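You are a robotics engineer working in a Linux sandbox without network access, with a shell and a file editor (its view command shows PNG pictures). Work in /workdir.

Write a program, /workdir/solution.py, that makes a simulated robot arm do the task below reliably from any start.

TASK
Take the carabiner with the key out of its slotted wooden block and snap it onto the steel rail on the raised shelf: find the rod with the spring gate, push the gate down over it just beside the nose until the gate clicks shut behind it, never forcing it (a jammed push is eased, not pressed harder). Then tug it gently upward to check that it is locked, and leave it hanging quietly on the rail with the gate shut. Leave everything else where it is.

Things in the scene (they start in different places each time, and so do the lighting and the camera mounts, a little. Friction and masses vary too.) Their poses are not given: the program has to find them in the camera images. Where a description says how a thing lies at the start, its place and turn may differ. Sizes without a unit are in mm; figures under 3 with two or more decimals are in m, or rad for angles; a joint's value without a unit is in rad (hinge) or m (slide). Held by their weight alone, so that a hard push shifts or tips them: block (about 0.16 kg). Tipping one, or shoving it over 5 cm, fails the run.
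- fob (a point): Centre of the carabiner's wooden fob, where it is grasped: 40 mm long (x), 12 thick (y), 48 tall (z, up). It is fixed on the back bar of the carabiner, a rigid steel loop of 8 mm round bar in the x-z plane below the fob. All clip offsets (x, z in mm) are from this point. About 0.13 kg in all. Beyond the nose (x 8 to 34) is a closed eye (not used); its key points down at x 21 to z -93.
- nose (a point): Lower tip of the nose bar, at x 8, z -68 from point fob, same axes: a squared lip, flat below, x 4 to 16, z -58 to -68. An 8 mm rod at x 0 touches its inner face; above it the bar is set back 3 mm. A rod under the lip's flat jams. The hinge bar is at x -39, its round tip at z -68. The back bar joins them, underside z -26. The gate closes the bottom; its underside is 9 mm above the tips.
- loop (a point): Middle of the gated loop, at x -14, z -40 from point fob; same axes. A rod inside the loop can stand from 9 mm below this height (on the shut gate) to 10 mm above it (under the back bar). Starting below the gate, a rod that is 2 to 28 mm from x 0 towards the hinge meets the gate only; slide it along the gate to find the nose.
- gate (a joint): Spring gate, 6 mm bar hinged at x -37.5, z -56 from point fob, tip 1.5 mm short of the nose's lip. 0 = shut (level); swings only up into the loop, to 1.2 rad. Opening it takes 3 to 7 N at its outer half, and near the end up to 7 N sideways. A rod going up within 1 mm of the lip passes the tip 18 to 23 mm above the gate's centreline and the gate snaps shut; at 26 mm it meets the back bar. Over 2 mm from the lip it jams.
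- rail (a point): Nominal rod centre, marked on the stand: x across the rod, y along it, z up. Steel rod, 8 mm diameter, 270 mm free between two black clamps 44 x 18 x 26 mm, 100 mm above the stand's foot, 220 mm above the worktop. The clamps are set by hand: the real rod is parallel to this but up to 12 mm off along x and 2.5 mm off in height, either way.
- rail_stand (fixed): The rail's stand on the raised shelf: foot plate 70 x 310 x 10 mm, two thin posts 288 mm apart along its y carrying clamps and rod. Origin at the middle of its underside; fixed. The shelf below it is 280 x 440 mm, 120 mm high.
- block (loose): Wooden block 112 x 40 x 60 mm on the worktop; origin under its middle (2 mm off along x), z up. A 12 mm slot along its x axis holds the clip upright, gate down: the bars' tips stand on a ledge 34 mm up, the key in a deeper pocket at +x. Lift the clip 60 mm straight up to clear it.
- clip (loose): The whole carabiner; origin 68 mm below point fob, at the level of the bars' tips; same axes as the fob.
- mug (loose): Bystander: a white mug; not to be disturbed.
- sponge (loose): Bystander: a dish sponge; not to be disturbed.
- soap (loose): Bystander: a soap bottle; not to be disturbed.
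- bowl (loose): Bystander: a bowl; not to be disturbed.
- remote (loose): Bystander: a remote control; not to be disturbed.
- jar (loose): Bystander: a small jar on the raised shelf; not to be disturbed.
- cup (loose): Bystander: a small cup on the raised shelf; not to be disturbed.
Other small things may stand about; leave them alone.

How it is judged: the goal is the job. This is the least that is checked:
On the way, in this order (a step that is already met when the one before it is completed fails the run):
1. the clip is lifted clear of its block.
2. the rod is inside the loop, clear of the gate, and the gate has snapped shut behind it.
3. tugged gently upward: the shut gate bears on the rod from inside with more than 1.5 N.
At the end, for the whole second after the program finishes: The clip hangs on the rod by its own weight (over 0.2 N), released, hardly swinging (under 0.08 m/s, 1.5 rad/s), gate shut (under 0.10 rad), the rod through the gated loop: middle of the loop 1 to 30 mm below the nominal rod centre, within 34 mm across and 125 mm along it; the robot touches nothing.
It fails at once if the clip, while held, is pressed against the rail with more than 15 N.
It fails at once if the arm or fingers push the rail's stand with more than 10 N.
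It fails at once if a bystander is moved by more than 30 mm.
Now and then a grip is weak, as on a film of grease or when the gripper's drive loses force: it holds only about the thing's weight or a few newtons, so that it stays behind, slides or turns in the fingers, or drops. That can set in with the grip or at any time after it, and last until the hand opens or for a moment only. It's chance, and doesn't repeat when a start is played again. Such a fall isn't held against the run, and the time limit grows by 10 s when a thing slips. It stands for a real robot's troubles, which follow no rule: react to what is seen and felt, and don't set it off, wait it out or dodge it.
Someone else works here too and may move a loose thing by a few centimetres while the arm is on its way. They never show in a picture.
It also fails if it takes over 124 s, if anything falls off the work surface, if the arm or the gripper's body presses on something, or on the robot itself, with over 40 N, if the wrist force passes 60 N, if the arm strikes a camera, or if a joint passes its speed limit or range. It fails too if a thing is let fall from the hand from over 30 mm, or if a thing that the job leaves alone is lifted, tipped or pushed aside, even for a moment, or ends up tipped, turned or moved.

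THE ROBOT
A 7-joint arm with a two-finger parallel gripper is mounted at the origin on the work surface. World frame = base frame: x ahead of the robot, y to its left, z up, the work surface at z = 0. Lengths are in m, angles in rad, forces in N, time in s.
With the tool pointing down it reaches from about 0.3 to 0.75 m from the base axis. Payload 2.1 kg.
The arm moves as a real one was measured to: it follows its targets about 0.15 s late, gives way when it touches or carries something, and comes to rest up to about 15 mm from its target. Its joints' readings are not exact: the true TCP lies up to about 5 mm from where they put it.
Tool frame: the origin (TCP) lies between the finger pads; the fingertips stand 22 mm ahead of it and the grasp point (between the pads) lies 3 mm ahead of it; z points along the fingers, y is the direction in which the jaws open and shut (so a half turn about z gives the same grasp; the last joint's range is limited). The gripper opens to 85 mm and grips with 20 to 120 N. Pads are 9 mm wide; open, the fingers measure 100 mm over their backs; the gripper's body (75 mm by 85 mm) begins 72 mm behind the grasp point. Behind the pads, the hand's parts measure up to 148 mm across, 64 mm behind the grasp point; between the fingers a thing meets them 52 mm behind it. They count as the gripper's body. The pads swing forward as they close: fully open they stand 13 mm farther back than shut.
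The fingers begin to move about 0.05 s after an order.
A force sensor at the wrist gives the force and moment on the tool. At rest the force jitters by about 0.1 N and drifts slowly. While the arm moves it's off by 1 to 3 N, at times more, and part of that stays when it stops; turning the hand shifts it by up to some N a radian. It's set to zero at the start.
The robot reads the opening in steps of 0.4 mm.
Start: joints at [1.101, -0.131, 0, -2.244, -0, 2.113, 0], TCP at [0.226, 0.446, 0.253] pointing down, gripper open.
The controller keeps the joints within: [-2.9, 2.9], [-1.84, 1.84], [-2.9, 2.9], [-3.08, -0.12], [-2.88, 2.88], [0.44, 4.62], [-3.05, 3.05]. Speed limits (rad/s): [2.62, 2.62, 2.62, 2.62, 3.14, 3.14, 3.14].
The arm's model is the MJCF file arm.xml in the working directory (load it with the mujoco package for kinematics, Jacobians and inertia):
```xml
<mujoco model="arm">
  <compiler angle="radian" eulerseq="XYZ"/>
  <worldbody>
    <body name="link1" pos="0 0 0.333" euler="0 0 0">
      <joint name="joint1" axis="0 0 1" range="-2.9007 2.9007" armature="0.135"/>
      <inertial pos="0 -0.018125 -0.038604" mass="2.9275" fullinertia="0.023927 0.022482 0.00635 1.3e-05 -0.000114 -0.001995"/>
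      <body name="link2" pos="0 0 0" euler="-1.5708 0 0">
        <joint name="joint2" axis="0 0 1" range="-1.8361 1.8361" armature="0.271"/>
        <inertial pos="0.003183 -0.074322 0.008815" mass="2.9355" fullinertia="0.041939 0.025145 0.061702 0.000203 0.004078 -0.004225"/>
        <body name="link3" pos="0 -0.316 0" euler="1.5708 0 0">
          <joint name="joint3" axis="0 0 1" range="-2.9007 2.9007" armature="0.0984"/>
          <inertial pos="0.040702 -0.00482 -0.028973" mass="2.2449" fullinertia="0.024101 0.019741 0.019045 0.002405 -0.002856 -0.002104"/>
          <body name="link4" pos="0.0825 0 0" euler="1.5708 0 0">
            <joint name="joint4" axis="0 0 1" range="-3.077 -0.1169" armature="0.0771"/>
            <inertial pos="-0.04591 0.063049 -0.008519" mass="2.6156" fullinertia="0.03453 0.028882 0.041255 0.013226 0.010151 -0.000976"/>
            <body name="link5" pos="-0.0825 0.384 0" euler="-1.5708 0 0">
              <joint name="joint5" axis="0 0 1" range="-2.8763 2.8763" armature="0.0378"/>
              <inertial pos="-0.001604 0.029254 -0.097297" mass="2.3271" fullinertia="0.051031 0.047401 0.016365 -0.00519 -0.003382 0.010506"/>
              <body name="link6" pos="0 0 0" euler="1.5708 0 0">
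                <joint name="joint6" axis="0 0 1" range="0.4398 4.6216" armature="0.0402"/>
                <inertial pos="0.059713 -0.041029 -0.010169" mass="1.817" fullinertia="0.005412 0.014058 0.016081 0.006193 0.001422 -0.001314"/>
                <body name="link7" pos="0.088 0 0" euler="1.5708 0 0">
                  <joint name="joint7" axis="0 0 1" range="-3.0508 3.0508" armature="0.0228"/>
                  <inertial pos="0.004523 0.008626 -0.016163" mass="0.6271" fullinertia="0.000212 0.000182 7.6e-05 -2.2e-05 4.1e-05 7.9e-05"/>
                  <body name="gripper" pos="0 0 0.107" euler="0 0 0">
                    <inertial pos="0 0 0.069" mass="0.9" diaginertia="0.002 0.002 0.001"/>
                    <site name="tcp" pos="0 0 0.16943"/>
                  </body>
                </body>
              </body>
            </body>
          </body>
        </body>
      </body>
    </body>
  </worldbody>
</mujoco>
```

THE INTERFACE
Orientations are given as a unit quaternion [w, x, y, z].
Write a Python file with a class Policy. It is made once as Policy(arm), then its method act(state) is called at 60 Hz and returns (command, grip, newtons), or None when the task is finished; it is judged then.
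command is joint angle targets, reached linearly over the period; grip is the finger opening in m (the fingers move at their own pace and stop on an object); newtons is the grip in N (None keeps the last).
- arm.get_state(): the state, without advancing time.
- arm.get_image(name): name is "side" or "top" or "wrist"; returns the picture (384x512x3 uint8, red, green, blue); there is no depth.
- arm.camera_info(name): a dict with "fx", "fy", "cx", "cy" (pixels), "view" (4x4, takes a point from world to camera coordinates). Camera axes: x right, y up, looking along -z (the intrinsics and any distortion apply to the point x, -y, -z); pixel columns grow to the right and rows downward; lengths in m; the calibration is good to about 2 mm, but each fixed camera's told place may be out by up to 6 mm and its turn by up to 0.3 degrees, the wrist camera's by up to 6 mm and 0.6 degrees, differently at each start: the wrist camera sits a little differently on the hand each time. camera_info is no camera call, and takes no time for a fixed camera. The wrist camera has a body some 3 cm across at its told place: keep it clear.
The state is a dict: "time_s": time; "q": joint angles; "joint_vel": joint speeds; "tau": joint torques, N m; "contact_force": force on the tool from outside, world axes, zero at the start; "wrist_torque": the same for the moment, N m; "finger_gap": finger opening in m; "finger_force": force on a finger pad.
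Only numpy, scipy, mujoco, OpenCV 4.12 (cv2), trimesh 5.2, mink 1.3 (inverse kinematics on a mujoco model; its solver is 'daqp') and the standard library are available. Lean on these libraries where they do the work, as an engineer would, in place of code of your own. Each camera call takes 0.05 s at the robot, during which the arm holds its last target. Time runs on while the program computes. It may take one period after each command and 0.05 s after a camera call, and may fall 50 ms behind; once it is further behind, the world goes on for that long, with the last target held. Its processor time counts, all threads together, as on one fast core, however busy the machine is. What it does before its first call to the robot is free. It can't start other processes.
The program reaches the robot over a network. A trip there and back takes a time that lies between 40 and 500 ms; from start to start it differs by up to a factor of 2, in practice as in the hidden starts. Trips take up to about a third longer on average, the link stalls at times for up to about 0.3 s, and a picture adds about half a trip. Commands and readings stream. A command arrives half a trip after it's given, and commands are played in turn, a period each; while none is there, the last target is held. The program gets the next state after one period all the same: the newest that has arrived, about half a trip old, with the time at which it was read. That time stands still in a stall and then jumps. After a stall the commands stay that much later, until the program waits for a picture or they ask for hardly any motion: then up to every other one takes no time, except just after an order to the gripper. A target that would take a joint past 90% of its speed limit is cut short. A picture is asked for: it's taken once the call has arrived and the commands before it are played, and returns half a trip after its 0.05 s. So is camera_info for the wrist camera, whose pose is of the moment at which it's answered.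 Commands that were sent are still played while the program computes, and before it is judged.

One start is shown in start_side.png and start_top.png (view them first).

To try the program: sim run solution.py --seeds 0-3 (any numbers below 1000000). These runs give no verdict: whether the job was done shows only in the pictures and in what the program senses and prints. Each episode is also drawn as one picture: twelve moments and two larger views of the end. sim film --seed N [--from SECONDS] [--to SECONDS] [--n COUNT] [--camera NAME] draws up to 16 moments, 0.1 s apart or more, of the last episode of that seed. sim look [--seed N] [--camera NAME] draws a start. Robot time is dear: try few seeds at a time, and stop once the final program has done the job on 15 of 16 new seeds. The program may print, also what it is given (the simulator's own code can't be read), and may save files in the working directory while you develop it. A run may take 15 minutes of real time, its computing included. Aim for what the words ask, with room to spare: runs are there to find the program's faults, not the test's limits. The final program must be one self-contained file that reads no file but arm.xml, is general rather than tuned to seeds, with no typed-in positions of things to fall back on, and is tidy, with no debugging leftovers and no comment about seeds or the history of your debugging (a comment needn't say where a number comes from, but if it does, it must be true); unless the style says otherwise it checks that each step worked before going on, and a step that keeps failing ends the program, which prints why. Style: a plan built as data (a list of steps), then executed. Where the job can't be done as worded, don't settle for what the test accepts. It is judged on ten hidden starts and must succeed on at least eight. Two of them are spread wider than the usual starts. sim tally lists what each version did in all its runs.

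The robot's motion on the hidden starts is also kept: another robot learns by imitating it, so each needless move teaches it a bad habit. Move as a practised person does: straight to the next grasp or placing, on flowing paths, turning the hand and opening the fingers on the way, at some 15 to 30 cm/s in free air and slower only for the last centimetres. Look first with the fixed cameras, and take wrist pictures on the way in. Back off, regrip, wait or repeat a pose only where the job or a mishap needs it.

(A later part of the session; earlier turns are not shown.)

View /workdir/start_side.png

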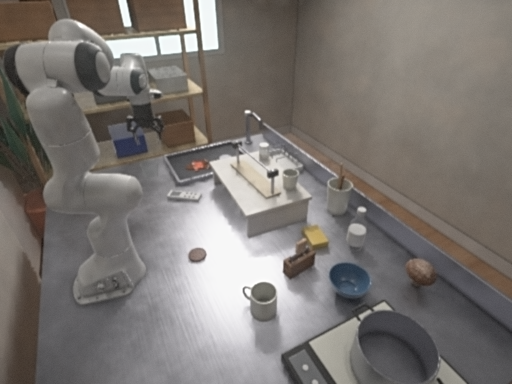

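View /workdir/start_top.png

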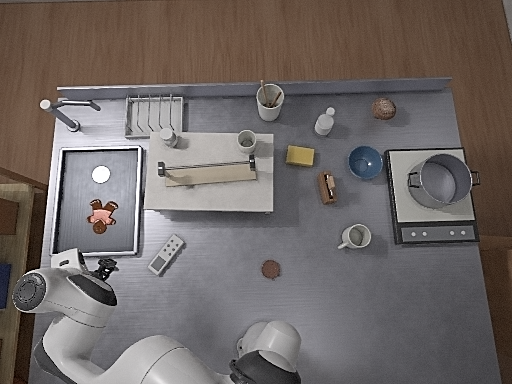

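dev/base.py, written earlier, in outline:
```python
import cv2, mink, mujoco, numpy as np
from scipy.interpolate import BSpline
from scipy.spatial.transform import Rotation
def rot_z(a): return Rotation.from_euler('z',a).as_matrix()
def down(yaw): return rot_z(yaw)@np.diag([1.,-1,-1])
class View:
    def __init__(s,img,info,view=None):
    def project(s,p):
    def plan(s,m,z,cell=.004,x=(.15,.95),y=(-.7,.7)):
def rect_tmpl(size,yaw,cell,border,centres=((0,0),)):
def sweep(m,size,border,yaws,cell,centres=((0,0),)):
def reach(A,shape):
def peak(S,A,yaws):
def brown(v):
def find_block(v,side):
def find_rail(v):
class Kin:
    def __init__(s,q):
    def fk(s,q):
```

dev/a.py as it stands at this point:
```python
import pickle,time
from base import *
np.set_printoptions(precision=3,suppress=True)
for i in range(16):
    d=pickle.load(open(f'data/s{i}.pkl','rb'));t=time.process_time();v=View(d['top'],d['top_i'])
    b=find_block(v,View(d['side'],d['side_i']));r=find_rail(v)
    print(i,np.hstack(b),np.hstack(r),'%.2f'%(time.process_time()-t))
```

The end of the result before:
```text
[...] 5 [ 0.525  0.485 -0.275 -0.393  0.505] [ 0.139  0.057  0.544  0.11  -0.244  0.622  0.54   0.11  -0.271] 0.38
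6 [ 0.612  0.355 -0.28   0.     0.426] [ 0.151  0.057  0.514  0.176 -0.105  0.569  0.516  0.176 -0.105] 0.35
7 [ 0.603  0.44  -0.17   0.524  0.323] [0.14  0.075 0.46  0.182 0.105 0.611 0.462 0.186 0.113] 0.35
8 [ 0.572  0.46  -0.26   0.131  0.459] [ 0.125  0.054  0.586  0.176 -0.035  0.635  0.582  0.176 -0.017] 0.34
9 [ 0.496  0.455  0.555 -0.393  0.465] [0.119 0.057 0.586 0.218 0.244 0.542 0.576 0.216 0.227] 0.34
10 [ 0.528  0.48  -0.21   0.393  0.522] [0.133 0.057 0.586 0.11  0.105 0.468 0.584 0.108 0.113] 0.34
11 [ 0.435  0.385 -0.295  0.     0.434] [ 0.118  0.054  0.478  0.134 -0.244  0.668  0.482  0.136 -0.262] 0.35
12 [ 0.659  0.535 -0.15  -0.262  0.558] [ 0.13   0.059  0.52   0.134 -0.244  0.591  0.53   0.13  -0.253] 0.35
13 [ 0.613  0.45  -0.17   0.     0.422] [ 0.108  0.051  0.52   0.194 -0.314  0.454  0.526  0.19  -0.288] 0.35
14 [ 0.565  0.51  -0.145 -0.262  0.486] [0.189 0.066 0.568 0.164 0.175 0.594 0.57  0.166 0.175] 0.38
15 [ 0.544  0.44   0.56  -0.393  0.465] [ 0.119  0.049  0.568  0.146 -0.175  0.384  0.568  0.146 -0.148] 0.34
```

```bash
cd /workdir; cat > dev/ex1.py <<'E'
import pickle
exec(open('/workdir/dev/base.py').read())
class Policy:
    def __init__(s,arm): s.arm=arm; s.g=None; s.log=[]; s.pics=[]; s.grip=.085; s.tag=''
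    def act(s,st):
        s.st=st
        if s.g is None: s.g=s.run()
        try: next(s.g)
        except StopIteration:
            pickle.dump((s.log,s.pics),open('/workdir/data/ex1_%d.pkl'%(s.id%1000),'wb')); print(s.id%1000); return None
        q=s.k.ik(s.p,down(s.yaw)); s.log.append(dict(st,cmd=q,p=s.p.copy(),tag=s.tag)); return q,s.grip,60.
    def pic(s,n):
        t0=s.st['time_s']; im=s.arm.get_image(n); st=s.arm.get_state(); i=s.arm.camera_info(n); s.pics.append((n,im,i,st,s.arm.get_state(),len(s.log))); print(n,t0,st['time_s'],s.arm.get_state()['time_s']); return View(im,i)
    def go(s,pts,yaw,T,tag):
        s.tag=tag; P=np.array([s.p]+list(pts)); k=len(P)-1; B=BSpline([0]*(k+1)+[1]*(k+1),P,k); y0=s.yaw; n=int(T*60)
        for i in range(1,n+1):
            u=i/n;u=u**3*(10-15*u+6*u*u); s.p=B(u); s.yaw=y0+(yaw-y0)*u; yield
    def wait(s,T):
        for i in range(int(T*60)): yield
    def run(s):
        s.k=Kin(s.st['q']); T=s.k.fk(s.st['q']); s.p=T[:3,3].copy(); s.yaw=np.arctan2(T[1,0],T[0,0])
        top=s.pic('top'); s.id=int(top.rgb.sum()); side=s.pic('side')
        _,b,by,_=find_block(top,side); r,ry=find_rail(top)[-2:]
        s.grip=.05
        yield from s.go([[.4,.3,.4],[*b,.36],[*b,.22]],by,3.5,'go'); s.pic('wrist'); yield from s.wait(1); s.pic('wrist')
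        yield from s.go([[*b,.17]],by,1,'d'); yield from s.wait(1); s.pic('wrist')
        # slow free-air probes
        for d in ([0,0,.02],[0,0,-.02],[.02,0,0],[-.02,0,0],[0,.02,0],[0,-.02,0]):
            p0=s.p.copy(); s.tag='probe'
            for i in range(120): s.p=p0+np.array(d)*(i+1)/120; yield
            yield from s.wait(.6)
        s.pic('wrist')
E
sim run dev/ex1.py --seeds 0-1
```

```text
seed 0: ran (26.82 s, 0.2 s of it while the program computed)
  peaks (forces smoothed over 0.04 s; joint_speed as a share of its limit): {'wrist_N': 0.81, 'joint_speed': 0.38}
  printed:
    top 0.0 0.2667 0.2667
    side 0.0 0.6333 0.6333
    wrist 4.3417 4.75 4.9583
    wrist 5.95 6.3583 6.5917
    wrist 8.5917 8.9583 9.1833
    wrist 24.7833 25.1833 25.4
    700
seed 1: ran (27.3 s, 0.32 s of it while the program computed)
  peaks (forces smoothed over 0.04 s; joint_speed as a share of its limit): {'wrist_N': 1.0, 'joint_speed': 0.44}
  printed:
    top 0.0 0.2917 0.2917
    side 0.0 0.6917 0.6917
    wrist 4.525 4.9417 5.1917
    wrist 6.1833 6.6167 6.8583
    wrist 8.8833 9.3167 9.5667
    wrist 25.1917 25.6167 25.8833
    806
seed 0 drawn, picture: /workdir/pics/film_20_0.png
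seed 1 drawn, picture: /workdir/pics/film_20_1.png
2 run
```

```bash
cd /workdir; python -c "import matplotlib; print(matplotlib.__version__)"; cat > dev/a.py <<'E'
import pickle
from base import *
np.set_printoptions(precision=2,suppress=True,linewidth=200)
R=[]
for f in (700,806):
    log,pics=pickle.load(open(f'data/ex1_{f}.pkl','rb'));k=Kin(log[0]['q'])
    R.append(np.hstack([p[1] for p in pics[2:5]]))
    for l in log[::15]:
        T=k.fk(l['q']);print('%.2f'%l['time_s'],l['tag'],l['p']*1e3,(T[:3,3]-l['p'])*1e3,(l['q']-l['cmd'])*1e3,l['contact_force'])
    break
R=[np.hstack([p[1] for p in pickle.load(open(f'data/ex1_{f}.pkl','rb'))[1][2:5]]) for f in (700,806)]
cv2.imwrite('pics/z.png',np.vstack(R)[...,::-1])
E
python dev/a.py
```

View /workdir/pics/z.png

```text
0.00 go [226.32 445.77 252.37] [-0.  0. -0.] [-0.    1.27  0.    1.83  0.01 -2.3  -0.01] [0. 0. 0.]
1.09 go [228.36 444.04 254.1 ] [-2.04  1.73 -1.73] [ 5.22  4.85 -0.    1.12  0.01  1.98  0.37] [0.04 0.12 0.01]
1.33 go [239.38 434.12 263.28] [-13.07  11.64 -10.98] [34.14 24.53  0.   -2.02  0.01 24.68  2.77] [-0.08  0.07 -0.15]
1.59 go [262.99 409.48 281.95] [-33.74  34.79 -29.53] [94.6  67.83 -0.07 -4.97  0.01 71.16 10.45] [-0.79  0.92  0.02]
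1.84 go [297.89 363.86 306.63] [-49.27  69.67 -44.64] [168.34 115.02  -3.11  -0.63   0.01 128.02  30.59] [-0.12  0.65 -0.72]
2.09 go [339.12 293.84 329.97] [-60.56 107.5  -44.81] [257.25 137.49  -7.49  15.41   0.01 137.27  67.59] [-0.29  0.93 -0.32]
2.35 go [380.19 203.17 344.  ] [-59.27 140.22 -30.65] [341.78 124.14 -14.07  33.63   0.01 102.78 105.57] [ 0.    1.02 -0.66]
2.60 go [415.37 104.21 343.53] [-49.67 158.03  -6.88] [396.12  63.92 -21.02  38.01   0.01  33.52 126.79] [-0.49 -0.73  0.13]
2.83 go [441.32  14.01 328.12] [-40.37 158.8   16.87] [399.48 -28.68 -25.94  15.66  -0.08 -35.7  103.62] [0.01 1.32 0.54]
3.08 go [457.56 -53.28 302.02] [-31.59 124.42  38.38] [ 307.08 -108.01  -27.63   -0.67   -0.08 -107.8    24.15] [0.64 1.36 1.49]
3.34 go [465.86 -92.84 272.29] [-23.26  75.37  48.88] [ 183.03 -125.03  -27.64    8.21   -0.08 -142.84  -55.35] [ 0.75 -2.23 -0.44]
3.60 go [ 469.09 -109.85  246.2 ] [-12.55  34.78  42.75] [  93.02  -85.6   -27.57   29.35   -0.08 -130.6  -112.52] [-0.31 -0.6  -1.56]
3.84 go [ 469.91 -114.45  228.76] [-6.93 11.41 31.72] [  43.68  -48.3   -24.99   39.2    -0.08 -107.57 -121.8 ] [ 1.23 -0.55  0.28]
4.10 go [ 470.   -114.99  221.12] [-4.38  2.53 15.59] [ 22.5  -18.27 -20.42  28.11  -0.08 -67.81 -80.98] [ 0.73 -1.04 -0.28]
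4.34 go [ 470. -115.  220.] [-3.68  0.8   4.18] [ 17.9   -1.89 -18.85  14.46  -0.08 -37.02 -43.02] [ 0.09 -0.73 -0.79]
5.20 go [ 470. -115.  220.] [-3.3   0.64  0.31] [ 17.37   2.68 -18.44   8.27  -0.08 -24.07 -21.76] [ 0.21 -0.43 -0.2 ]
5.47 go [ 470. -115.  220.] [-3.3   0.65  0.31] [ 17.37   2.68 -18.43   8.27  -0.08 -24.07 -21.75] [ 0.33 -0.4   0.02]
5.71 go [ 470. -115.  220.] [-3.3   0.64  0.32] [ 17.37   2.67 -18.43   8.27  -0.08 -24.07 -21.75] [ 0.4  -0.5   0.06]
5.95 d [ 470. -115.  220.] [-3.3   0.64  0.32] [ 17.37   2.67 -18.44   8.27  -0.08 -24.08 -21.75] [ 0.41 -0.51 -0.03]
6.83 d [ 470.   -115.    213.91] [-3.3   0.65  6.41] [ 17.37  -5.5  -18.43  16.27  -0.07 -40.25 -21.75] [ 0.46 -0.41  0.09]
7.08 d [ 470.   -115.    193.44] [-3.38  0.66 26.51] [ 17.36 -35.14 -18.44  40.08  -0.08 -93.45 -21.75] [ 0.62 -0.47  0.29]
7.33 d [ 470.   -115.    174.34] [-4.27  0.85 35.47] [  17.33  -55.18  -18.44   43.84   -0.07 -117.07  -21.74] [ 0.73 -0.8   0.3 ]
7.58 d [ 470. -115.  170.] [-4.76  0.88 16.53] [ 17.3  -28.1  -18.44  21.    -0.07 -69.16 -21.74] [ 0.86 -0.04 -0.99]
7.85 d [ 470. -115.  170.] [-3.57  0.49 -0.46] [ 17.27   3.82 -18.43   8.49  -0.08 -25.47 -21.74] [ 0.69 -0.42 -0.3 ]
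8.08 d [ 470. -115.  170.] [-2.95  0.32 -1.08] [ 17.25   5.69 -18.43   8.46  -0.07 -22.02 -21.75] [ 0.65 -0.36  0.01]
8.34 d [ 470. -115.  170.] [-2.91  0.31 -1.07] [ 17.25   5.69 -18.43   8.46  -0.07 -21.88 -21.74] [ 0.4  -0.29  0.25]
8.59 probe [ 470.   -115.    170.17] [-2.91  0.32 -1.24] [ 17.25   5.98 -18.43   8.3   -0.08 -21.44 -21.74] [ 0.53 -0.39  0.04]
9.44 probe [ 470.   -115.    172.67] [-2.91  0.32 -3.74] [ 17.25  10.27 -18.43   5.91  -0.07 -14.75 -21.75] [ 0.41 -0.41  0.3 ]
9.68 probe [ 470.   -115.    175.17] [-2.91  0.32 -6.24] [ 17.25  14.51 -18.42   3.46  -0.08  -8.06 -21.74] [ 0.58 -0.45 -0.02]
9.93 probe [ 470.   -115.    177.67] [-2.9   0.33 -8.71] [ 17.25  18.65 -18.39   0.97  -0.07  -1.38 -21.75] [ 0.75 -0.43 -0.16]
10.17 probe [ 470.   -115.    180.17] [-2.34  0.21 -9.53] [ 17.25  19.29 -18.37  -1.57  -0.07   5.3  -21.74] [ 0.2   0.05 -0.01]
10.41 probe [ 470.   -115.    182.67] [-1.51  0.04 -9.47] [ 17.25  18.08 -18.33  -4.17  -0.07  11.99 -21.74] [ 0.04 -0.28  0.07]
10.67 probe [ 470.   -115.    185.17] [-0.79 -0.11 -9.75] [ 17.25  17.52 -18.3   -6.81  -0.08  18.67 -21.75] [ 0.78 -0.62  0.25]
10.93 probe [ 470.   -115.    187.67] [ 0.09 -0.29 -9.79] [ 17.25  16.66 -18.27  -9.21  -0.08  25.35 -21.74] [ 0.54 -0.74 -0.35]
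11.18 probe [ 470. -115.  190.] [ 1.05 -0.5  -9.81] [ 17.25  16.22 -18.24 -11.02  -0.08  31.58 -21.74] [ 0.13 -0.31 -0.65]
11.43 probe [ 470. -115.  190.] [ 2.   -0.71 -7.59] [ 17.25  12.37 -18.22 -10.2   -0.07  31.58 -21.74] [ 0.38 -0.85 -0.76]
11.68 probe [ 470. -115.  190.] [ 2.77 -0.88 -5.63] [ 17.25   8.82 -18.19  -9.67  -0.08  31.58 -21.74] [ 0.22 -0.77  0.02]
11.93 probe [ 470.   -115.    188.33] [ 2.8  -0.88 -3.85] [ 17.26   5.97 -18.19  -7.84  -0.07  27.13 -21.74] [ 0.48 -0.43 -0.23]
12.18 probe [ 470.   -115.    185.83] [ 2.8  -0.89 -1.35] [ 17.25   1.99 -18.19  -5.13  -0.07  20.45 -21.74] [ 0.46 -0.32 -0.15]
12.43 probe [ 470.   -115.    183.33] [ 2.8  -0.89  1.15] [ 17.25  -2.03 -18.19  -2.47  -0.08  13.77 -21.75] [ 0.33 -0.27 -0.2 ]
12.68 probe [ 470.   -115.    180.83] [ 2.68 -0.86  3.49] [ 17.25  -5.96 -18.19  -0.09  -0.08   7.09 -21.74] [ 0.45 -0.5  -0.2 ]
12.94 probe [ 470.   -115.    178.33] [ 1.46 -0.57  3.61] [ 17.24  -6.55 -18.19   0.93  -0.07   0.41 -21.74] [ 0.51 -0.62 -0.02]
13.18 probe [ 470.   -115.    175.83] [ 0.67 -0.41  3.84] [ 17.2   -6.32 -18.19   3.16  -0.08  -6.28 -21.74] [ 0.47 -0.26  0.11]
13.44 probe [ 470.   -115.    173.33] [-0.32 -0.19  4.01] [ 17.17  -6.43 -18.19   4.82  -0.07 -12.97 -21.74] [-0.01 -0.11  0.15]
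13.69 probe [ 470.   -115.    170.83] [-1.27  0.01  4.21] [ 17.13  -6.53 -18.19   6.56  -0.08 -19.65 -21.74] [ 0.54 -0.25  0.1 ]
13.93 probe [ 470. -115.  170.] [-2.18  0.21  2.82] [ 17.1   -3.85 -18.19   6.78  -0.08 -21.88 -21.74] [ 0.18 -0.39  0.23]
14.18 probe [ 470. -115.  170.] [-3.04  0.39  0.64] [ 17.07   0.3  -18.19   6.35  -0.07 -21.88 -21.74] [ 0.38 -0.27  0.08]
14.43 probe [ 470.67 -115.    170.  ] [-3.82  0.41  0.29] [ 16.74  -0.78 -18.19   4.21  -0.08 -21.54 -22.07] [ 0.41 -0.64 -0.3 ]
14.68 probe [ 473.17 -115.    170.  ] [-6.32  0.41  0.3 ] [ 15.52  -7.54 -18.19  -3.83  -0.08 -20.25 -23.29] [ 0.27 -0.33 -0.03]
14.92 probe [ 475.67 -115.    170.  ] [-8.65  0.56  0.32] [ 14.31 -14.24 -17.78 -11.91  -0.08 -18.41 -24.12] [ 0.44 -0.71 -0.17]
15.19 probe [ 478.17 -115.    170.  ] [-10.05   0.87  -0.12] [ 13.12 -19.24 -16.59 -20.    -0.07 -12.46 -24.09] [ 0.5  -0.27  0.12]
15.43 probe [ 480.67 -115.    170.  ] [-11.2    0.97  -0.45] [ 11.93 -23.14 -15.68 -26.28  -0.08  -7.96 -24.27] [ 0.31 -0.54 -0.1 ]
15.68 probe [ 483.17 -115.    170.  ] [-11.01   0.77  -0.25] [ 10.76 -23.66 -14.72 -26.83  -0.08  -6.51 -24.4 ] [ 0.96 -0.48 -0.3 ]
15.93 probe [ 485.67 -115.    170.  ] [-10.83   0.57  -0.44] [  9.6  -23.14 -13.77 -27.08  -0.08  -5.02 -24.53] [ 0.52 -0.2  -0.19]
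16.18 probe [ 488.17 -115.    170.  ] [-10.65   0.38  -0.46] [  8.45 -23.12 -12.82 -27.54  -0.08  -3.49 -24.64] [ 0.21 -0.52  0.  ]
16.40 probe [ 490. -115.  170.] [-10.18   0.23  -0.49] [  7.62 -22.23 -12.   -26.9   -0.08  -2.35 -24.59] [-0.23 -0.72  0.01]
16.68 probe [ 490. -115.  170.] [-7.29  0.03 -0.57] [  7.62 -14.91 -10.99 -18.49  -0.07  -2.35 -23.5 ] [ 0.3  -0.13  0.1 ]
16.93 probe [ 490. -115.  170.] [-5.85 -0.12 -0.82] [  7.62 -10.65 -10.6  -14.06  -0.07  -2.35 -23.04] [ 0.59 -0.45 -0.2 ]
17.19 probe [ 487.83 -115.    170.  ] [-3.63 -0.14 -0.89] [  8.6   -4.53 -10.6   -6.69  -0.08  -3.7  -22.05] [ 0.4  -0.51 -0.02]
17.44 probe [ 485.33 -115.    170.  ] [-1.13 -0.14 -0.89] [  9.76   2.15 -10.6    1.51  -0.08  -5.22 -20.9 ] [ 0.37 -0.51 -0.18]
17.68 probe [ 482.83 -115.    170.  ] [ 1.37 -0.14 -0.89] [ 10.92   8.85 -10.6    9.69  -0.08  -6.7  -19.73] [ 0.4  -0.55 -0.24]
17.94 probe [ 480.33 -115.    170.  ] [ 3.85 -0.13 -0.91] [ 12.09  15.55 -10.59  17.79  -0.08  -8.15 -18.56] [ 0.35 -0.49 -0.03]
18.18 probe [ 477.83 -115.    170.  ] [ 5.07  0.02 -2.03] [ 12.97  22.27 -10.6   23.26  -0.08  -9.55 -17.38] [ 0.38 -0.77 -0.39]
18.41 probe [ 475.33 -115.    170.  ] [ 6.07 -0.21 -3.24] [ 13.02  28.99 -10.6   28.45  -0.08 -10.92 -16.18] [ 0.42 -0.64  0.16]
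18.66 probe [ 472.83 -115.    170.  ] [ 6.79 -0.33 -4.23] [ 13.13  34.35 -10.6   32.51  -0.08 -12.25 -14.97] [ 0.71 -0.44 -0.42]
18.94 probe [ 470.33 -115.    170.  ] [ 6.3  -0.24 -3.98] [ 13.08  33.14 -10.59  31.79  -0.08 -13.53 -13.75] [ 0.82 -0.56  0.05]
19.18 probe [ 470. -115.  170.] [ 4.02 -0.12 -3.87] [ 12.19  27.34 -10.59  25.26  -0.07 -13.7  -13.59] [ 0.44 -0.24  0.05]
19.44 probe [ 470. -115.  170.] [ 1.69 -0.01 -3.7 ] [ 11.25  21.14 -10.6   18.41  -0.08 -13.7  -13.59] [ 0.3  -0.29 -0.31]
19.68 probe [ 470.   -113.83  170.  ] [ 1.56 -1.15 -3.53] [  8.91  21.06 -10.59  18.76  -0.08 -13.84 -15.93] [ 0.52 -0.33 -0.18]
19.93 probe [ 470.   -111.33  170.  ] [ 1.55 -3.65 -3.54] [  3.88  22.68 -10.6   20.66  -0.08 -14.14 -20.96] [ 0.51 -0.18 -0.35]
20.18 probe [ 470.   -108.83  170.  ] [ 1.27 -5.75 -3.76] [ -1.16  24.    -9.93  21.7   -0.07 -14.43 -26.01] [ 0.58 -0.46 -0.06]
20.43 probe [ 470.   -106.33  170.  ] [ 1.16 -6.34 -3.73] [ -6.22  24.08  -6.09  21.88  -0.07 -14.72 -30.93] [ 0.54 -0.59 -0.28]
20.68 probe [ 470.   -103.83  170.  ] [ 0.96 -6.95 -3.69] [-11.21  23.9   -2.4   21.8   -0.08 -14.99 -32.89] [ 0.84 -0.54 -0.43]
20.93 probe [ 470.   -101.33  170.  ] [ 0.92 -6.97 -3.68] [-12.46  23.87  -1.24  21.8   -0.08 -15.26 -33.01] [ 0.14 -0.65 -0.48]
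21.19 probe [470.   -98.83 170.  ] [ 0.89 -6.77 -3.67] [-12.17  23.71  -1.17  21.67  -0.08 -15.52 -32.66] [ 0.63 -0.62  0.24]
21.43 probe [470.   -96.33 170.  ] [ 0.86 -6.84 -3.65] [-12.4   23.69  -1.14  21.71  -0.08 -15.77 -32.86] [ 0.38 -0.4  -0.03]
21.68 probe [470. -95. 170.] [ 0.83 -5.74 -3.64] [-10.21  23.02  -1.12  20.98  -0.08 -15.9  -30.65] [ 0.35 -0.44 -0.35]
21.93 probe [470. -95. 170.] [ 0.8  -3.23 -3.63] [ -5.14  21.6   -1.12  19.37  -0.07 -15.9  -25.57] [ 0.56 -0.16  0.35]
22.15 probe [470.   -95.17 170.  ] [ 0.74 -2.38 -3.55] [ -3.44  20.79  -1.12  18.61  -0.08 -15.88 -23.83] [ 0.2  -0.26 -0.16]
22.41 probe [470.   -97.67 170.  ] [ 0.74  0.12 -3.55] [  1.67  19.38  -1.12  16.95  -0.08 -15.63 -18.73] [ 0.56 -0.37 -0.07]
22.68 probe [ 470.   -100.17  170.  ] [ 0.74  2.62 -3.55] [  6.76  17.94  -1.12  15.26  -0.08 -15.38 -13.64] [ 0.57 -0.37 -0.12]
22.93 probe [ 470.   -102.67  170.  ] [ 0.74  5.12 -3.55] [ 11.84  16.47  -1.11  13.52  -0.08 -15.12  -8.55] [ 0.4  -0.22 -0.12]
23.18 probe [ 470.   -105.17  170.  ] [ 0.46  6.26 -3.55] [ 14.03  14.96  -1.11  11.75  -0.08 -14.85  -3.48] [-0.08 -0.26 -0.38]
23.43 probe [ 470.   -107.67  170.  ] [-0.07  6.29 -3.55] [ 13.84  13.42  -1.11   9.93  -0.07 -14.57   1.58] [ 0.43 -0.2   0.18]
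23.68 probe [ 470.   -110.17  170.  ] [-0.52  6.7  -3.55] [ 14.43  11.85  -1.12   8.07  -0.08 -14.28   6.63] [-0.28 -0.57 -0.01]
23.93 probe [ 470.   -112.67  170.  ] [-1.04  6.89 -3.55] [ 14.54  10.24  -1.12   6.16  -0.07 -13.98  11.67] [ 0.75 -0.49 -0.42]
24.06 probe [ 470. -115.  170.] [-1.29  8.12 -3.55] [ 16.88   8.72  -1.12   4.35  -0.08 -13.7   16.35] [ 0.36 -0.29 -0.62]
24.43 probe [ 470. -115.  170.] [-2.05  4.85 -3.55] [  9.89   8.71  -1.12   4.35  -0.08 -13.7   16.35] [ 0.54 -0.79  0.12]
24.68 probe [ 470. -115.  170.] [-2.31  3.74 -3.55] [  7.52   8.72  -1.11   4.35  -0.08 -13.7   16.35] [ 0.45 -0.16  0.14]
Traceback (most recent call last):
  File "<string>", line 1, in <module>
    import matplotlib; print(matplotlib.__version__)
    ^^^^^^^^^^^^^^^^^
ModuleNotFoundError: No module named 'matplotlib'
```

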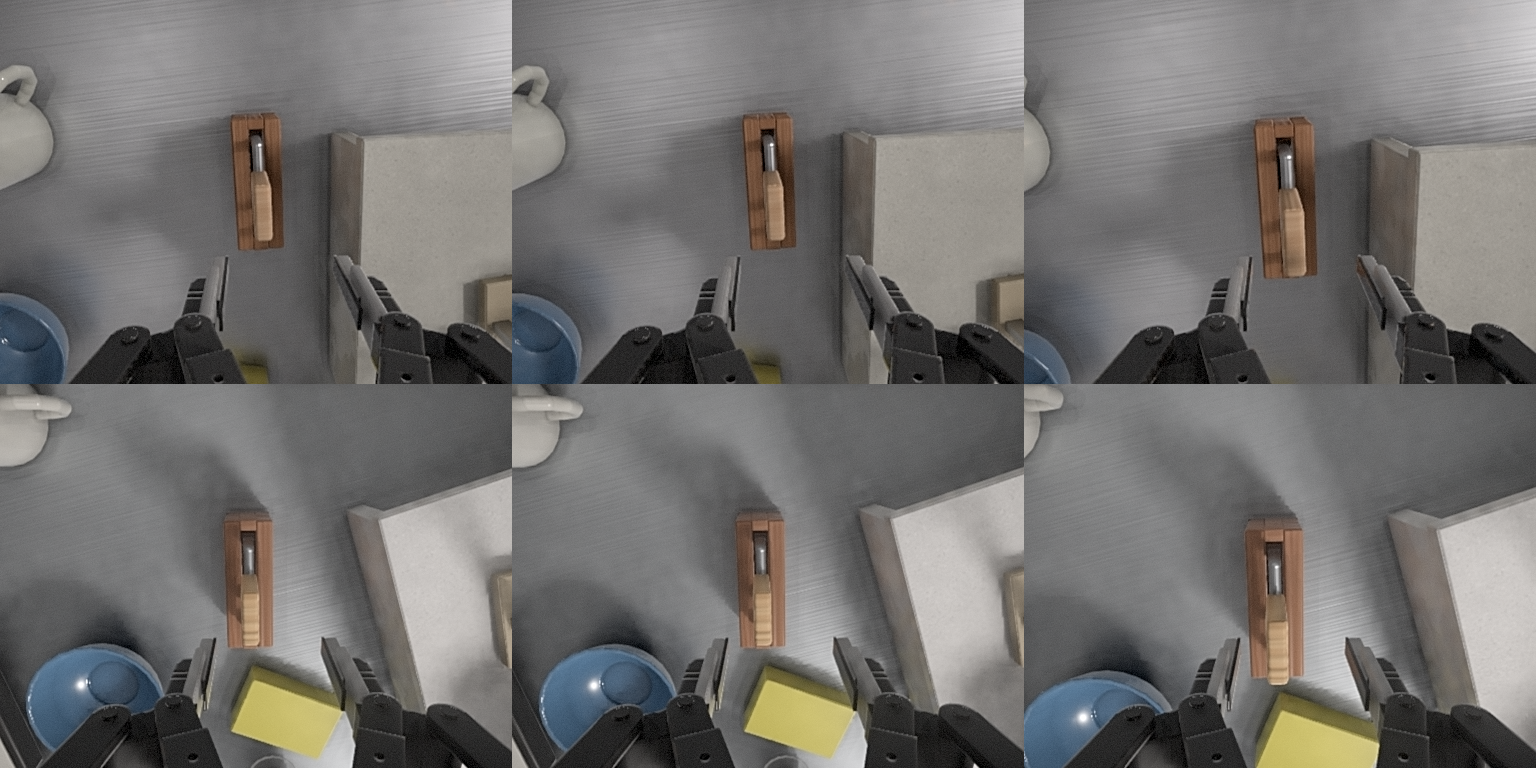

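```bash
cd /workdir; cat > dev/plot.py <<'E'
import cv2,numpy as np
def plot(panels,fn='pics/z.png',W=1600,H=200):
    C=[(200,0,0),(0,150,0),(0,0,220),(200,120,0),(150,0,150),(0,150,150),(90,90,90)]
    out=[]
    for name,t,Y in panels:
        Y=np.array(Y,float).reshape(len(t),-1);t=np.array(t);im=np.full((H,W,3),255,np.uint8)
        lo,hi=np.nanmin(Y),np.nanmax(Y);hi+=1e-9
        fx=lambda a:60+(a-t.min())/(np.ptp(t)+1e-9)*(W-70);fy=lambda a:H-15-(a-lo)/(hi-lo)*(H-30)
        def ticks(a,b,n):
            s=10**np.floor(np.log10((b-a)/n));s*=min(k for k in(1,2,5,10) if (b-a)/(s*k)<=n);return np.arange(np.ceil(a/s)*s,b,s)
        for y in ticks(lo,hi,8): cv2.line(im,(60,int(fy(y))),(W,int(fy(y))),(220,)*3);cv2.putText(im,'%.4g'%round(y,8),(2,int(fy(y))+4),0,.4,(0,0,0))
        for x in ticks(t.min(),t.max(),25): cv2.line(im,(int(fx(x)),0),(int(fx(x)),H),(220,)*3);cv2.putText(im,'%.4g'%x,(int(fx(x)),H-3),0,.4,(0,0,0))
        for k in range(Y.shape[1]): cv2.polylines(im,[np.c_[fx(t),fy(Y[:,k])].round().astype(np.int32)],False,C[k%7],1,cv2.LINE_AA)
        cv2.putText(im,name,(70,14),0,.5,(0,0,0));out.append(im)
    cv2.imwrite(fn,np.vstack(out)[...,::-1])
E
cat > dev/a.py <<'E'
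import pickle
from base import *
from plot import plot
np.set_printoptions(precision=3,suppress=True,linewidth=200)
for f in (806,700):
    log,pics=pickle.load(open(f'data/ex1_{f}.pkl','rb'));k=Kin(log[0]['q']);m,d=k.m,k.d
    G=[];J=[]
    for l in log:
        d.qpos[:]=l['q'];d.qvel[:]=0;mujoco.mj_forward(m,d);G.append(d.qfrc_bias.copy());j=np.zeros((6,7));mujoco.mj_jacSite(m,d,j[:3],j[3:],0);J.append(j)
    A=lambda n:np.array([l[n] for l in log]);q,c,v,tau,t=A('q'),A('cmd'),A('joint_vel'),A('tau')-G,A('time_s');J=np.array(J)
    print([p[5] for p in pics],np.unique(np.diff(t).round(4),return_counts=True))
    i0=pics[4][5]+40;I=np.arange(i0,len(log)-5)
    for lag in range(6,30,2):
        X=[]
        e=c[I-lag]-q[I]
        for w in (e,-v[I]):
            for j in range(7): x=np.zeros((len(I),7));x[:,j]=w[:,j];X.append(x)
            for sl in (slice(0,3),slice(3,6)): X.append(np.einsum('nki,nkj,nj->ni',J[I][:,sl],J[I][:,sl],w))
        for j in range(7): x=np.zeros((len(I),7));x[:,j]=1;X.append(x)
        X=np.array(X).reshape(len(X),-1).T;s,*_=np.linalg.lstsq(X,tau[I].ravel(),rcond=None)
        print(lag,np.std(X@s-tau[I].ravel()).round(3),s[:18].round(1))
    print(s[18:])
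plot([('tau%d, v*20, (cmd-q)*30'%j,t,np.c_[tau[:,j],np.clip(v[:,j]*20,-1.5,1.5),np.clip((c[:,j]-q[:,j])*30,-1.5,1.5)]) for j in range(7)])
E
python dev/a.py
```

View /workdir/pics/z.png

```text
[0, 0, 210, 270, 390, 1326] (array([0.   , 0.008, 0.008, 0.017, 0.017, 0.025, 0.033, 0.033, 0.042, 0.042, 0.05 , 0.067, 0.683, 0.692, 0.7  , 1.042]), array([ 48,  99,  55, 329, 629,  99,  23,  18,   3,   9,   8,   1,   1,   1,   1,   1]))
6 0.194 [  57.7   71.4   31.    29.1 6289.4   34.4   32.5  202.4  -10.1   23.4   15.1    8.2   19.9   11.4   10.4   14.6  -12.6  -10.6]
8 0.181 [  58.4   73.1   30.8   29.5 6318.4   34.6   33.2  228.6  -10.6   22.6   15.4    8.2   20.3   11.3   13.6   14.1   -6.9  -10.2]
10 0.168 [  58.9   74.5   30.8   29.9 6219.6   34.8   33.6  254.9  -10.8   21.4   15.5    7.8   20.6   10.9   16.5   13.4   -2.7   -9.6]
12 0.156 [  59.1   75.6   31.1   30.2 5988.5   34.8   33.8  281.   -10.8   20.    15.1    7.2   20.8   10.4   19.1   12.6   -0.5   -8.9]
14 0.145 [  59.    76.4   31.5   30.5 5659.1   34.6   33.7  306.   -10.5   18.2   14.4    6.2   20.9    9.9   21.2   11.5   -0.4   -8.1]
16 0.136 [  58.6   76.9   32.2   30.7 5256.2   34.3   33.3  328.9  -10.1   16.1   13.3    5.    20.8    9.1   22.7   10.4   -2.9   -7.1]
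18 0.13 [  58.    77.1   33.    30.9 4765.3   33.9   32.7  349.    -9.4   13.7   11.9    3.5   20.6    8.2   23.7    9.1   -7.9   -6. ]
20 0.127 [  57.1   77.1   33.9   31.1 4218.1   33.4   31.9  365.2   -8.5   11.1   10.1    1.9   20.1    7.2   24.1    7.8  -15.7   -4.8]
22 0.129 [  56.1   76.9   35.    31.1 3610.3   32.9   30.9  376.8   -7.6    8.4    8.     0.2   19.3    6.1   23.7    6.5  -25.9   -3.6]
24 0.134 [  54.9   76.5   36.1   31.  2989.5   32.3   29.9  383.3   -6.6    5.6    5.6   -1.6   18.3    4.9   22.8    5.1  -38.4   -2.3]
26 0.142 [  53.7   75.9   37.2   30.8 2421.1   31.7   28.8  385.    -5.6    2.8    3.    -3.3   17.1    3.8   21.2    3.9  -52.4   -1. ]
28 0.153 [  52.5   75.3   38.2   30.4 1931.6   31.2   27.9  382.6   -4.7    0.1    0.2   -4.9   15.6    2.7   19.2    2.7  -67.4    0.3]
[-0.22  -0.286 -0.233  0.263 -1.986  0.087 -0.008]
[0, 0, 210, 270, 390, 1326] (array([0.   , 0.008, 0.008, 0.017, 0.017, 0.025, 0.033, 0.033, 0.042, 0.042, 0.05 , 0.058, 0.058, 0.067, 0.2  , 0.225, 0.608, 0.625, 0.658, 0.85 ]), array([ 82, 142,  52, 264, 582, 115,  42,  15,   8,  13,   1,   1,   1,   1,   1,   1,   1,   1,   1,   1]))
6 0.175 [   58.9    71.     31.7    36.8 -1441.6    31.6    25.8   174.7    -6.8    25.4    18.7     4.7    21.2     8.4    11.2    11.2   -28.2    -7.5]
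8 0.163 [   59.5    72.3    31.8    37.5 -1312.9    31.4    26.2   197.7    -6.8    24.5    18.4     4.7    21.3     8.2    12.7    10.6   -23.2    -7.2]
10 0.151 [   59.9    73.3    32.     38.1 -1159.5    31.2    26.4   220.6    -6.7    23.4    17.7     4.5    21.3     7.8    14.      9.9   -19.8    -6.8]
12 0.14 [  60.    74.    32.4   38.7 -971.9   30.8   26.5  242.8   -6.4   21.9   16.6    4.1   21.1    7.5   14.9    9.2  -18.3   -6.3]
14 0.13 [  59.8   74.4   33.1   39.1 -719.1   30.3   26.3  263.6   -6.    20.    15.2    3.3   20.7    7.1   15.4    8.3  -18.9   -5.6]
16 0.123 [  59.4   74.6   33.9   39.3 -420.4   29.8   26.   282.4   -5.4   17.9   13.5    2.3   20.1    6.8   15.6    7.3  -21.7   -4.9]
18 0.119 [  58.7   74.6   34.9   39.5 -119.4   29.2   25.6  298.4   -4.8   15.6   11.5    1.1   19.3    6.6   15.4    6.3  -26.9   -4. ]
20 0.118 [ 57.7  74.3  35.9  39.4 144.9  28.6  25.1 311.   -4.1  13.1   9.3  -0.3  18.2   6.4  14.8   5.3 -34.3  -3.1]
22 0.121 [ 56.7  73.9  37.1  39.2 412.6  28.1  24.5 320.   -3.3  10.5   6.9  -1.8  17.    6.1  13.9   4.3 -43.8  -2.1]
24 0.127 [ 55.5  73.4  38.2  38.8 673.2  27.6  23.9 325.3  -2.7   7.9   4.2  -3.4  15.6   5.7  12.7   3.3 -54.9  -1.1]
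26 0.134 [ 54.3  72.7  39.4  38.3 944.1  27.2  23.3 326.9  -2.    5.3   1.4  -4.9  14.    5.2  11.2   2.3 -67.3  -0. ]
28 0.144 [  53.1   72.    40.4   37.7 1232.    26.8   22.8  325.1   -1.5    2.7   -1.5   -6.4   12.3    4.6    9.6    1.4  -80.4    1.1]
[-0.001 -0.206 -0.05   0.275  0.085  0.102  0.023]
```

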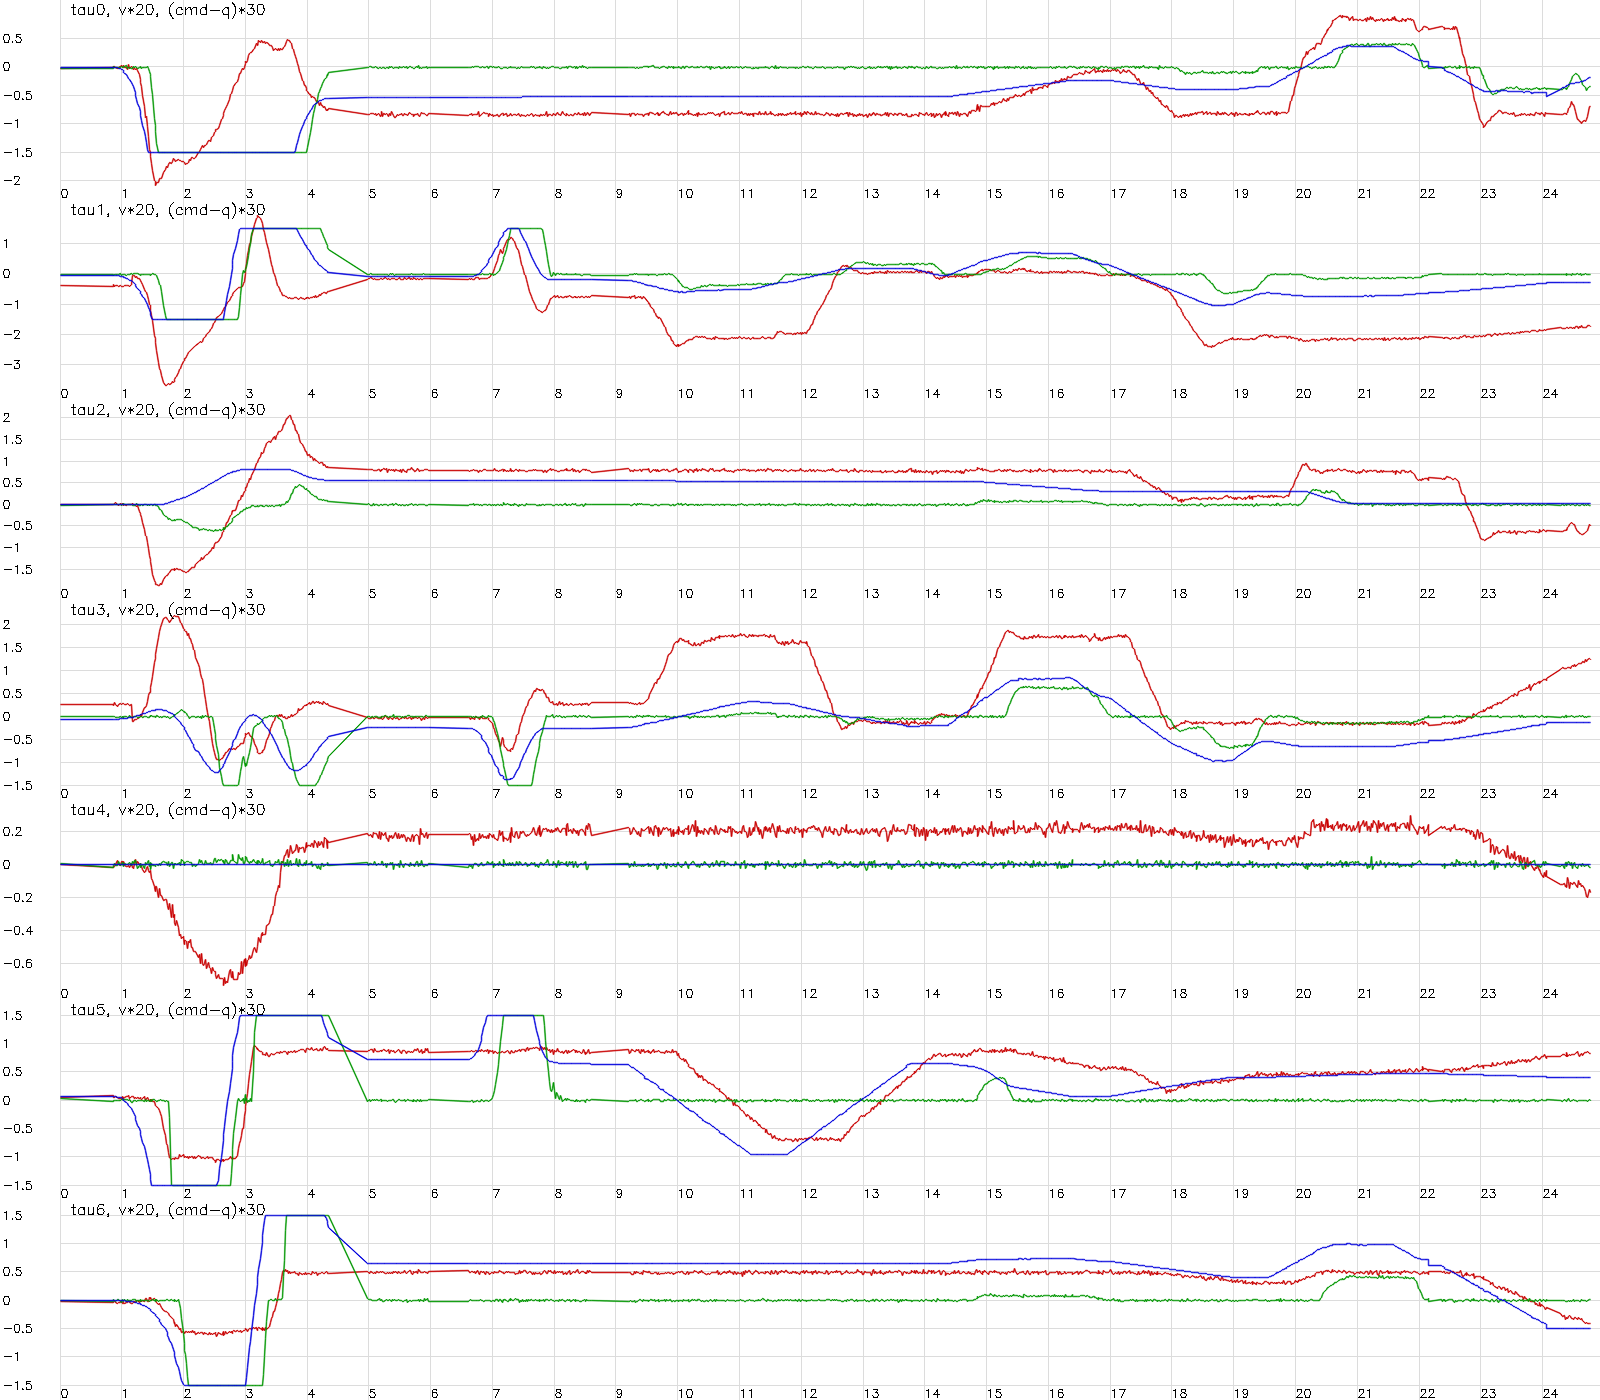

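```bash
cd /workdir; cat > dev/a.py <<'E'
import pickle
from base import *
from plot import plot
np.set_printoptions(precision=3,suppress=True,linewidth=200)
for f in (806,700):
    log,pics=pickle.load(open(f'data/ex1_{f}.pkl','rb'));k=Kin(log[0]['q']);m,d=k.m,k.d
    G=[];J=[]
    for l in log:
        d.qpos[:]=l['q'];d.qvel[:]=0;mujoco.mj_forward(m,d);G.append(d.qfrc_bias.copy());j=np.zeros((6,7));mujoco.mj_jacSite(m,d,j[:3],j[3:],0);J.append(j)
    A=lambda n:np.array([l[n] for l in log]);q,c,v,tau,t=A('q'),A('cmd'),A('joint_vel'),A('tau')-G,A('time_s');J=np.array(J)
    I=np.array([i for i in range(400,len(log)) if np.abs(c[i]-c[i-30]).max()<1e-4 or i<395])
    print(len(I))
    X=[];e=c[I]-q[I]
    for j in range(7): x=np.zeros((len(I),7));x[:,j]=e[:,j];X.append(x)
    for sl in (slice(0,3),slice(3,6)): X.append(np.einsum('nki,nkj,nj->ni',J[I][:,sl],J[I][:,sl],e))
    for j in range(7): x=np.zeros((len(I),7));x[:,j]=1;X.append(x)
    X=np.array(X).reshape(len(X),-1).T;s,*_=np.linalg.lstsq(X,tau[I].ravel(),rcond=None)
    print(np.std(X@s-tau[I].ravel()).round(3),s.round(2))
    for j in range(7):
        P=(v[400:,j]>.006);N=v[400:,j]<-.006;print(j,np.median(tau[400:][P,j]) if P.any() else 0,np.median(tau[400:][N,j]) if N.any() else 0)
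    # dynamic fit on the transit, on the robot's clock
    I=np.arange(30,209)
    for lag in range(10,24,1):
      ts=t[I]-np.median(t[I]-I/60); cc=np.array([np.interp(ts*60-lag,np.arange(len(c)),c[:,j]) for j in range(7)]).T
      e=cc-q[I];X=[]
      for w in (e,-v[I]):
            for j in range(7): x=np.zeros((len(I),7));x[:,j]=w[:,j];X.append(x)
            for sl in (slice(0,3),slice(3,6)): X.append(np.einsum('nki,nkj,nj->ni',J[I][:,sl],J[I][:,sl],w))
      for j in range(7): x=np.zeros((len(I),7));x[:,j]=1;X.append(x)
      X=np.array(X).reshape(len(X),-1).T;s,*_=np.linalg.lstsq(X,tau[I].ravel(),rcond=None)
      print(lag,np.std(X@s-tau[I].ravel()).round(3),s[:18].round(1))
E
python dev/a.py
```

```text
42
0.146 [   62.73    70.12    25.43    29.27 13992.91    31.65    33.03   390.64   -11.96    -0.19    -0.41    -0.17     0.35   -15.86     0.13     0.02]
0 0.9042121135977764 -0.7499722246658556
1 -0.04864357485530135 -2.4962295608085583
2 0.8140419473575512 0
3 1.7676619807644656 -0.13712467023927033
4 0 0
5 0.8626930401663189 0
6 0.4945605532822621 0
10 0.403 [  -4.8   19.8   44.9  -10.1 -355.8   -1.9    4.9  125.6    3.5   -0.1    3.5   -1.9   -5.5   44.3   -3.     0.1   26.5    1.4]
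11 0.395 [  -5.8   21.3   45.   -10.4 -369.5   -1.7    5.3  142.     3.5   -0.3    3.7   -1.2   -5.2   45.3   -2.7    0.2   28.5    1.4]
12 0.385 [  -6.9   23.1   45.2  -10.6 -380.2   -1.3    5.7  160.9    3.4   -0.4    4.    -0.5   -4.9   46.    -2.3    0.3   30.6    1.3]
13 0.374 [  -8.    25.1   45.7  -10.8 -386.6   -0.6    6.2  182.4    3.2   -0.6    4.3    0.1   -4.5   46.2   -1.9    0.3   32.6    1.2]
14 0.362 [  -9.1   27.5   46.7  -10.9 -387.5    0.3    6.8  206.7    3.    -0.6    4.6    0.5   -4.    45.8   -1.4    0.4   34.5    1.1]
15 0.347 [  -9.8   30.4   48.   -10.9 -381.2    1.5    7.5  233.7    2.7   -0.6    5.     0.8   -3.4   44.7   -0.8    0.5   36.1    1. ]
16 0.33 [  -9.5   34.    49.9  -10.8 -366.3    3.1    8.3  263.3    2.2   -0.3    5.5    0.8   -2.7   42.9   -0.2    0.5   37.2    0.9]
17 0.312 [  -7.5   38.3   52.1  -10.4 -341.8    5.2    9.4  295.1    1.6    0.2    6.     0.6   -1.9   40.1    0.6    0.6   37.7    0.7]
18 0.291 [  -2.    43.7   54.6   -9.7 -307.7    7.7   10.7  328.9    0.8    1.2    6.7    0.2   -1.    36.5    1.3    0.7   37.5    0.6]
19 0.268 [   9.1   50.3   56.6   -9.  -265.3   10.6   12.7  365.8   -0.4    2.8    7.4   -0.3   -0.1   32.4    2.1    0.9   36.4    0.5]
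20 0.246 [  27.7   58.2   57.1   -8.6 -217.9   13.9   15.8  409.2   -2.5    4.9    8.1   -0.4    0.9   28.1    2.8    1.1   34.9    0.4]
21 0.227 [  50.    67.3   55.8   -9.4 -168.4   17.6   20.3  463.3   -5.6    6.8    8.8    0.3    1.6   23.9    3.6    1.5   32.8    0.4]
22 0.222 [  57.9   78.    55.1  -11.4 -116.1   21.5   25.   519.8   -8.8    6.7    9.5    1.3    2.2   19.5    4.3    1.7   29.     0.4]
23 0.236 [ 38.5  91.1  59.1 -11.8 -61.4  24.6  27.1 552.8  -9.8   4.5  10.1   1.1   2.8  14.1   4.6   1.5  22.1   0.5]
42
0.144 [    59.73     68.83     31.11     38.69 -15240.76     29.09     30.4     336.49     -9.92     -0.06     -0.33     -0.06      0.39      1.37      0.16      0.02]
0 0.8430144162911707 -0.8168576395391286
1 0.07647975698751353 -2.122816144150047
2 0.7998655569334836 0
3 1.731490149296901 -0.14442155072654828
4 0 0
5 0.8765502628628365 0
6 0.49925791367457784 0
10 0.318 [  -10.7    24.     72.8     5.2 -5377.      3.9     9.3   169.6    -9.1    -0.      4.9    20.5    -7.2   -92.7    -1.6     0.7    26.1    -1.4]
11 0.311 [  -11.1    27.4    74.2     5.8 -4944.8     5.     10.6   185.1    -9.5     0.1     5.5    20.4    -6.8   -91.9    -1.2     0.9    26.7    -1.4]
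12 0.303 [  -11.1    31.6    76.      6.6 -4466.      6.2    12.1   201.9    -9.9     0.3     6.2    20.3    -6.4   -91.4    -0.9     1.1    27.     -1.3]
13 0.295 [  -10.2    36.7    78.1     7.5 -3943.6     7.8    13.7   220.    -10.4     0.7     7.     20.1    -5.9   -91.1    -0.4     1.2    26.9    -1.2]
14 0.286 [   -7.6    43.     80.4     8.5 -3386.7     9.6    15.5   239.6   -10.8     1.3     7.9    19.8    -5.4   -90.9     0.      1.4    26.5    -1.1]
15 0.276 [   -2.1    50.6    82.7     9.6 -2812.9    11.7    17.5   261.4   -11.3     2.4     8.9    19.5    -4.9   -90.9     0.5     1.5    25.7    -1. ]
16 0.266 [    8.4    59.5    84.4    10.5 -2249.6    14.1    19.9   287.2   -12.2     4.      9.9    19.3    -4.3   -90.4     1.      1.6    24.6    -0.9]
17 0.255 [   26.7    69.1    84.5    10.5 -1729.7    16.9    23.1   321.5   -13.7     6.2    10.8    19.5    -3.8   -88.5     1.5     1.9    23.7    -0.8]
18 0.246 [   53.     78.5    81.8     8.5 -1269.1    19.9    27.7   371.7   -16.3     8.6    11.5    20.2    -3.4   -84.3     2.      2.2    23.1    -0.6]
19 0.241 [  75.6   87.4   77.6    4.  -826.9   23.3   33.6  438.   -19.9    9.9   11.9   22.    -3.2  -80.4    2.5    2.6   22.1   -0.4]
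20 0.248 [  76.5   96.1   77.    -0.6 -360.6   26.6   38.1  500.5  -22.4    8.8   12.    24.1   -3.1  -83.     3.     2.6   18.4   -0.1]
21 0.266 [ 59.3 103.2  81.7  -3.4  51.8  29.3  39.4 541.9 -22.6   6.6  11.5  25.9  -2.9 -92.9   3.2   2.1  11.6   0.3]
22 0.29 [  39.3  105.1   88.5   -5.3  309.9   31.3   38.5  565.1  -21.3    4.9   10.2   26.9   -2.9 -104.7    3.2    1.3    3.     0.5]
23 0.316 [  23.6   99.9   94.5   -7.2  378.    32.5   36.6  576.1  -19.5    3.9    8.2   27.4   -3.  -114.5    3.     0.5   -6.3    0.7]
```

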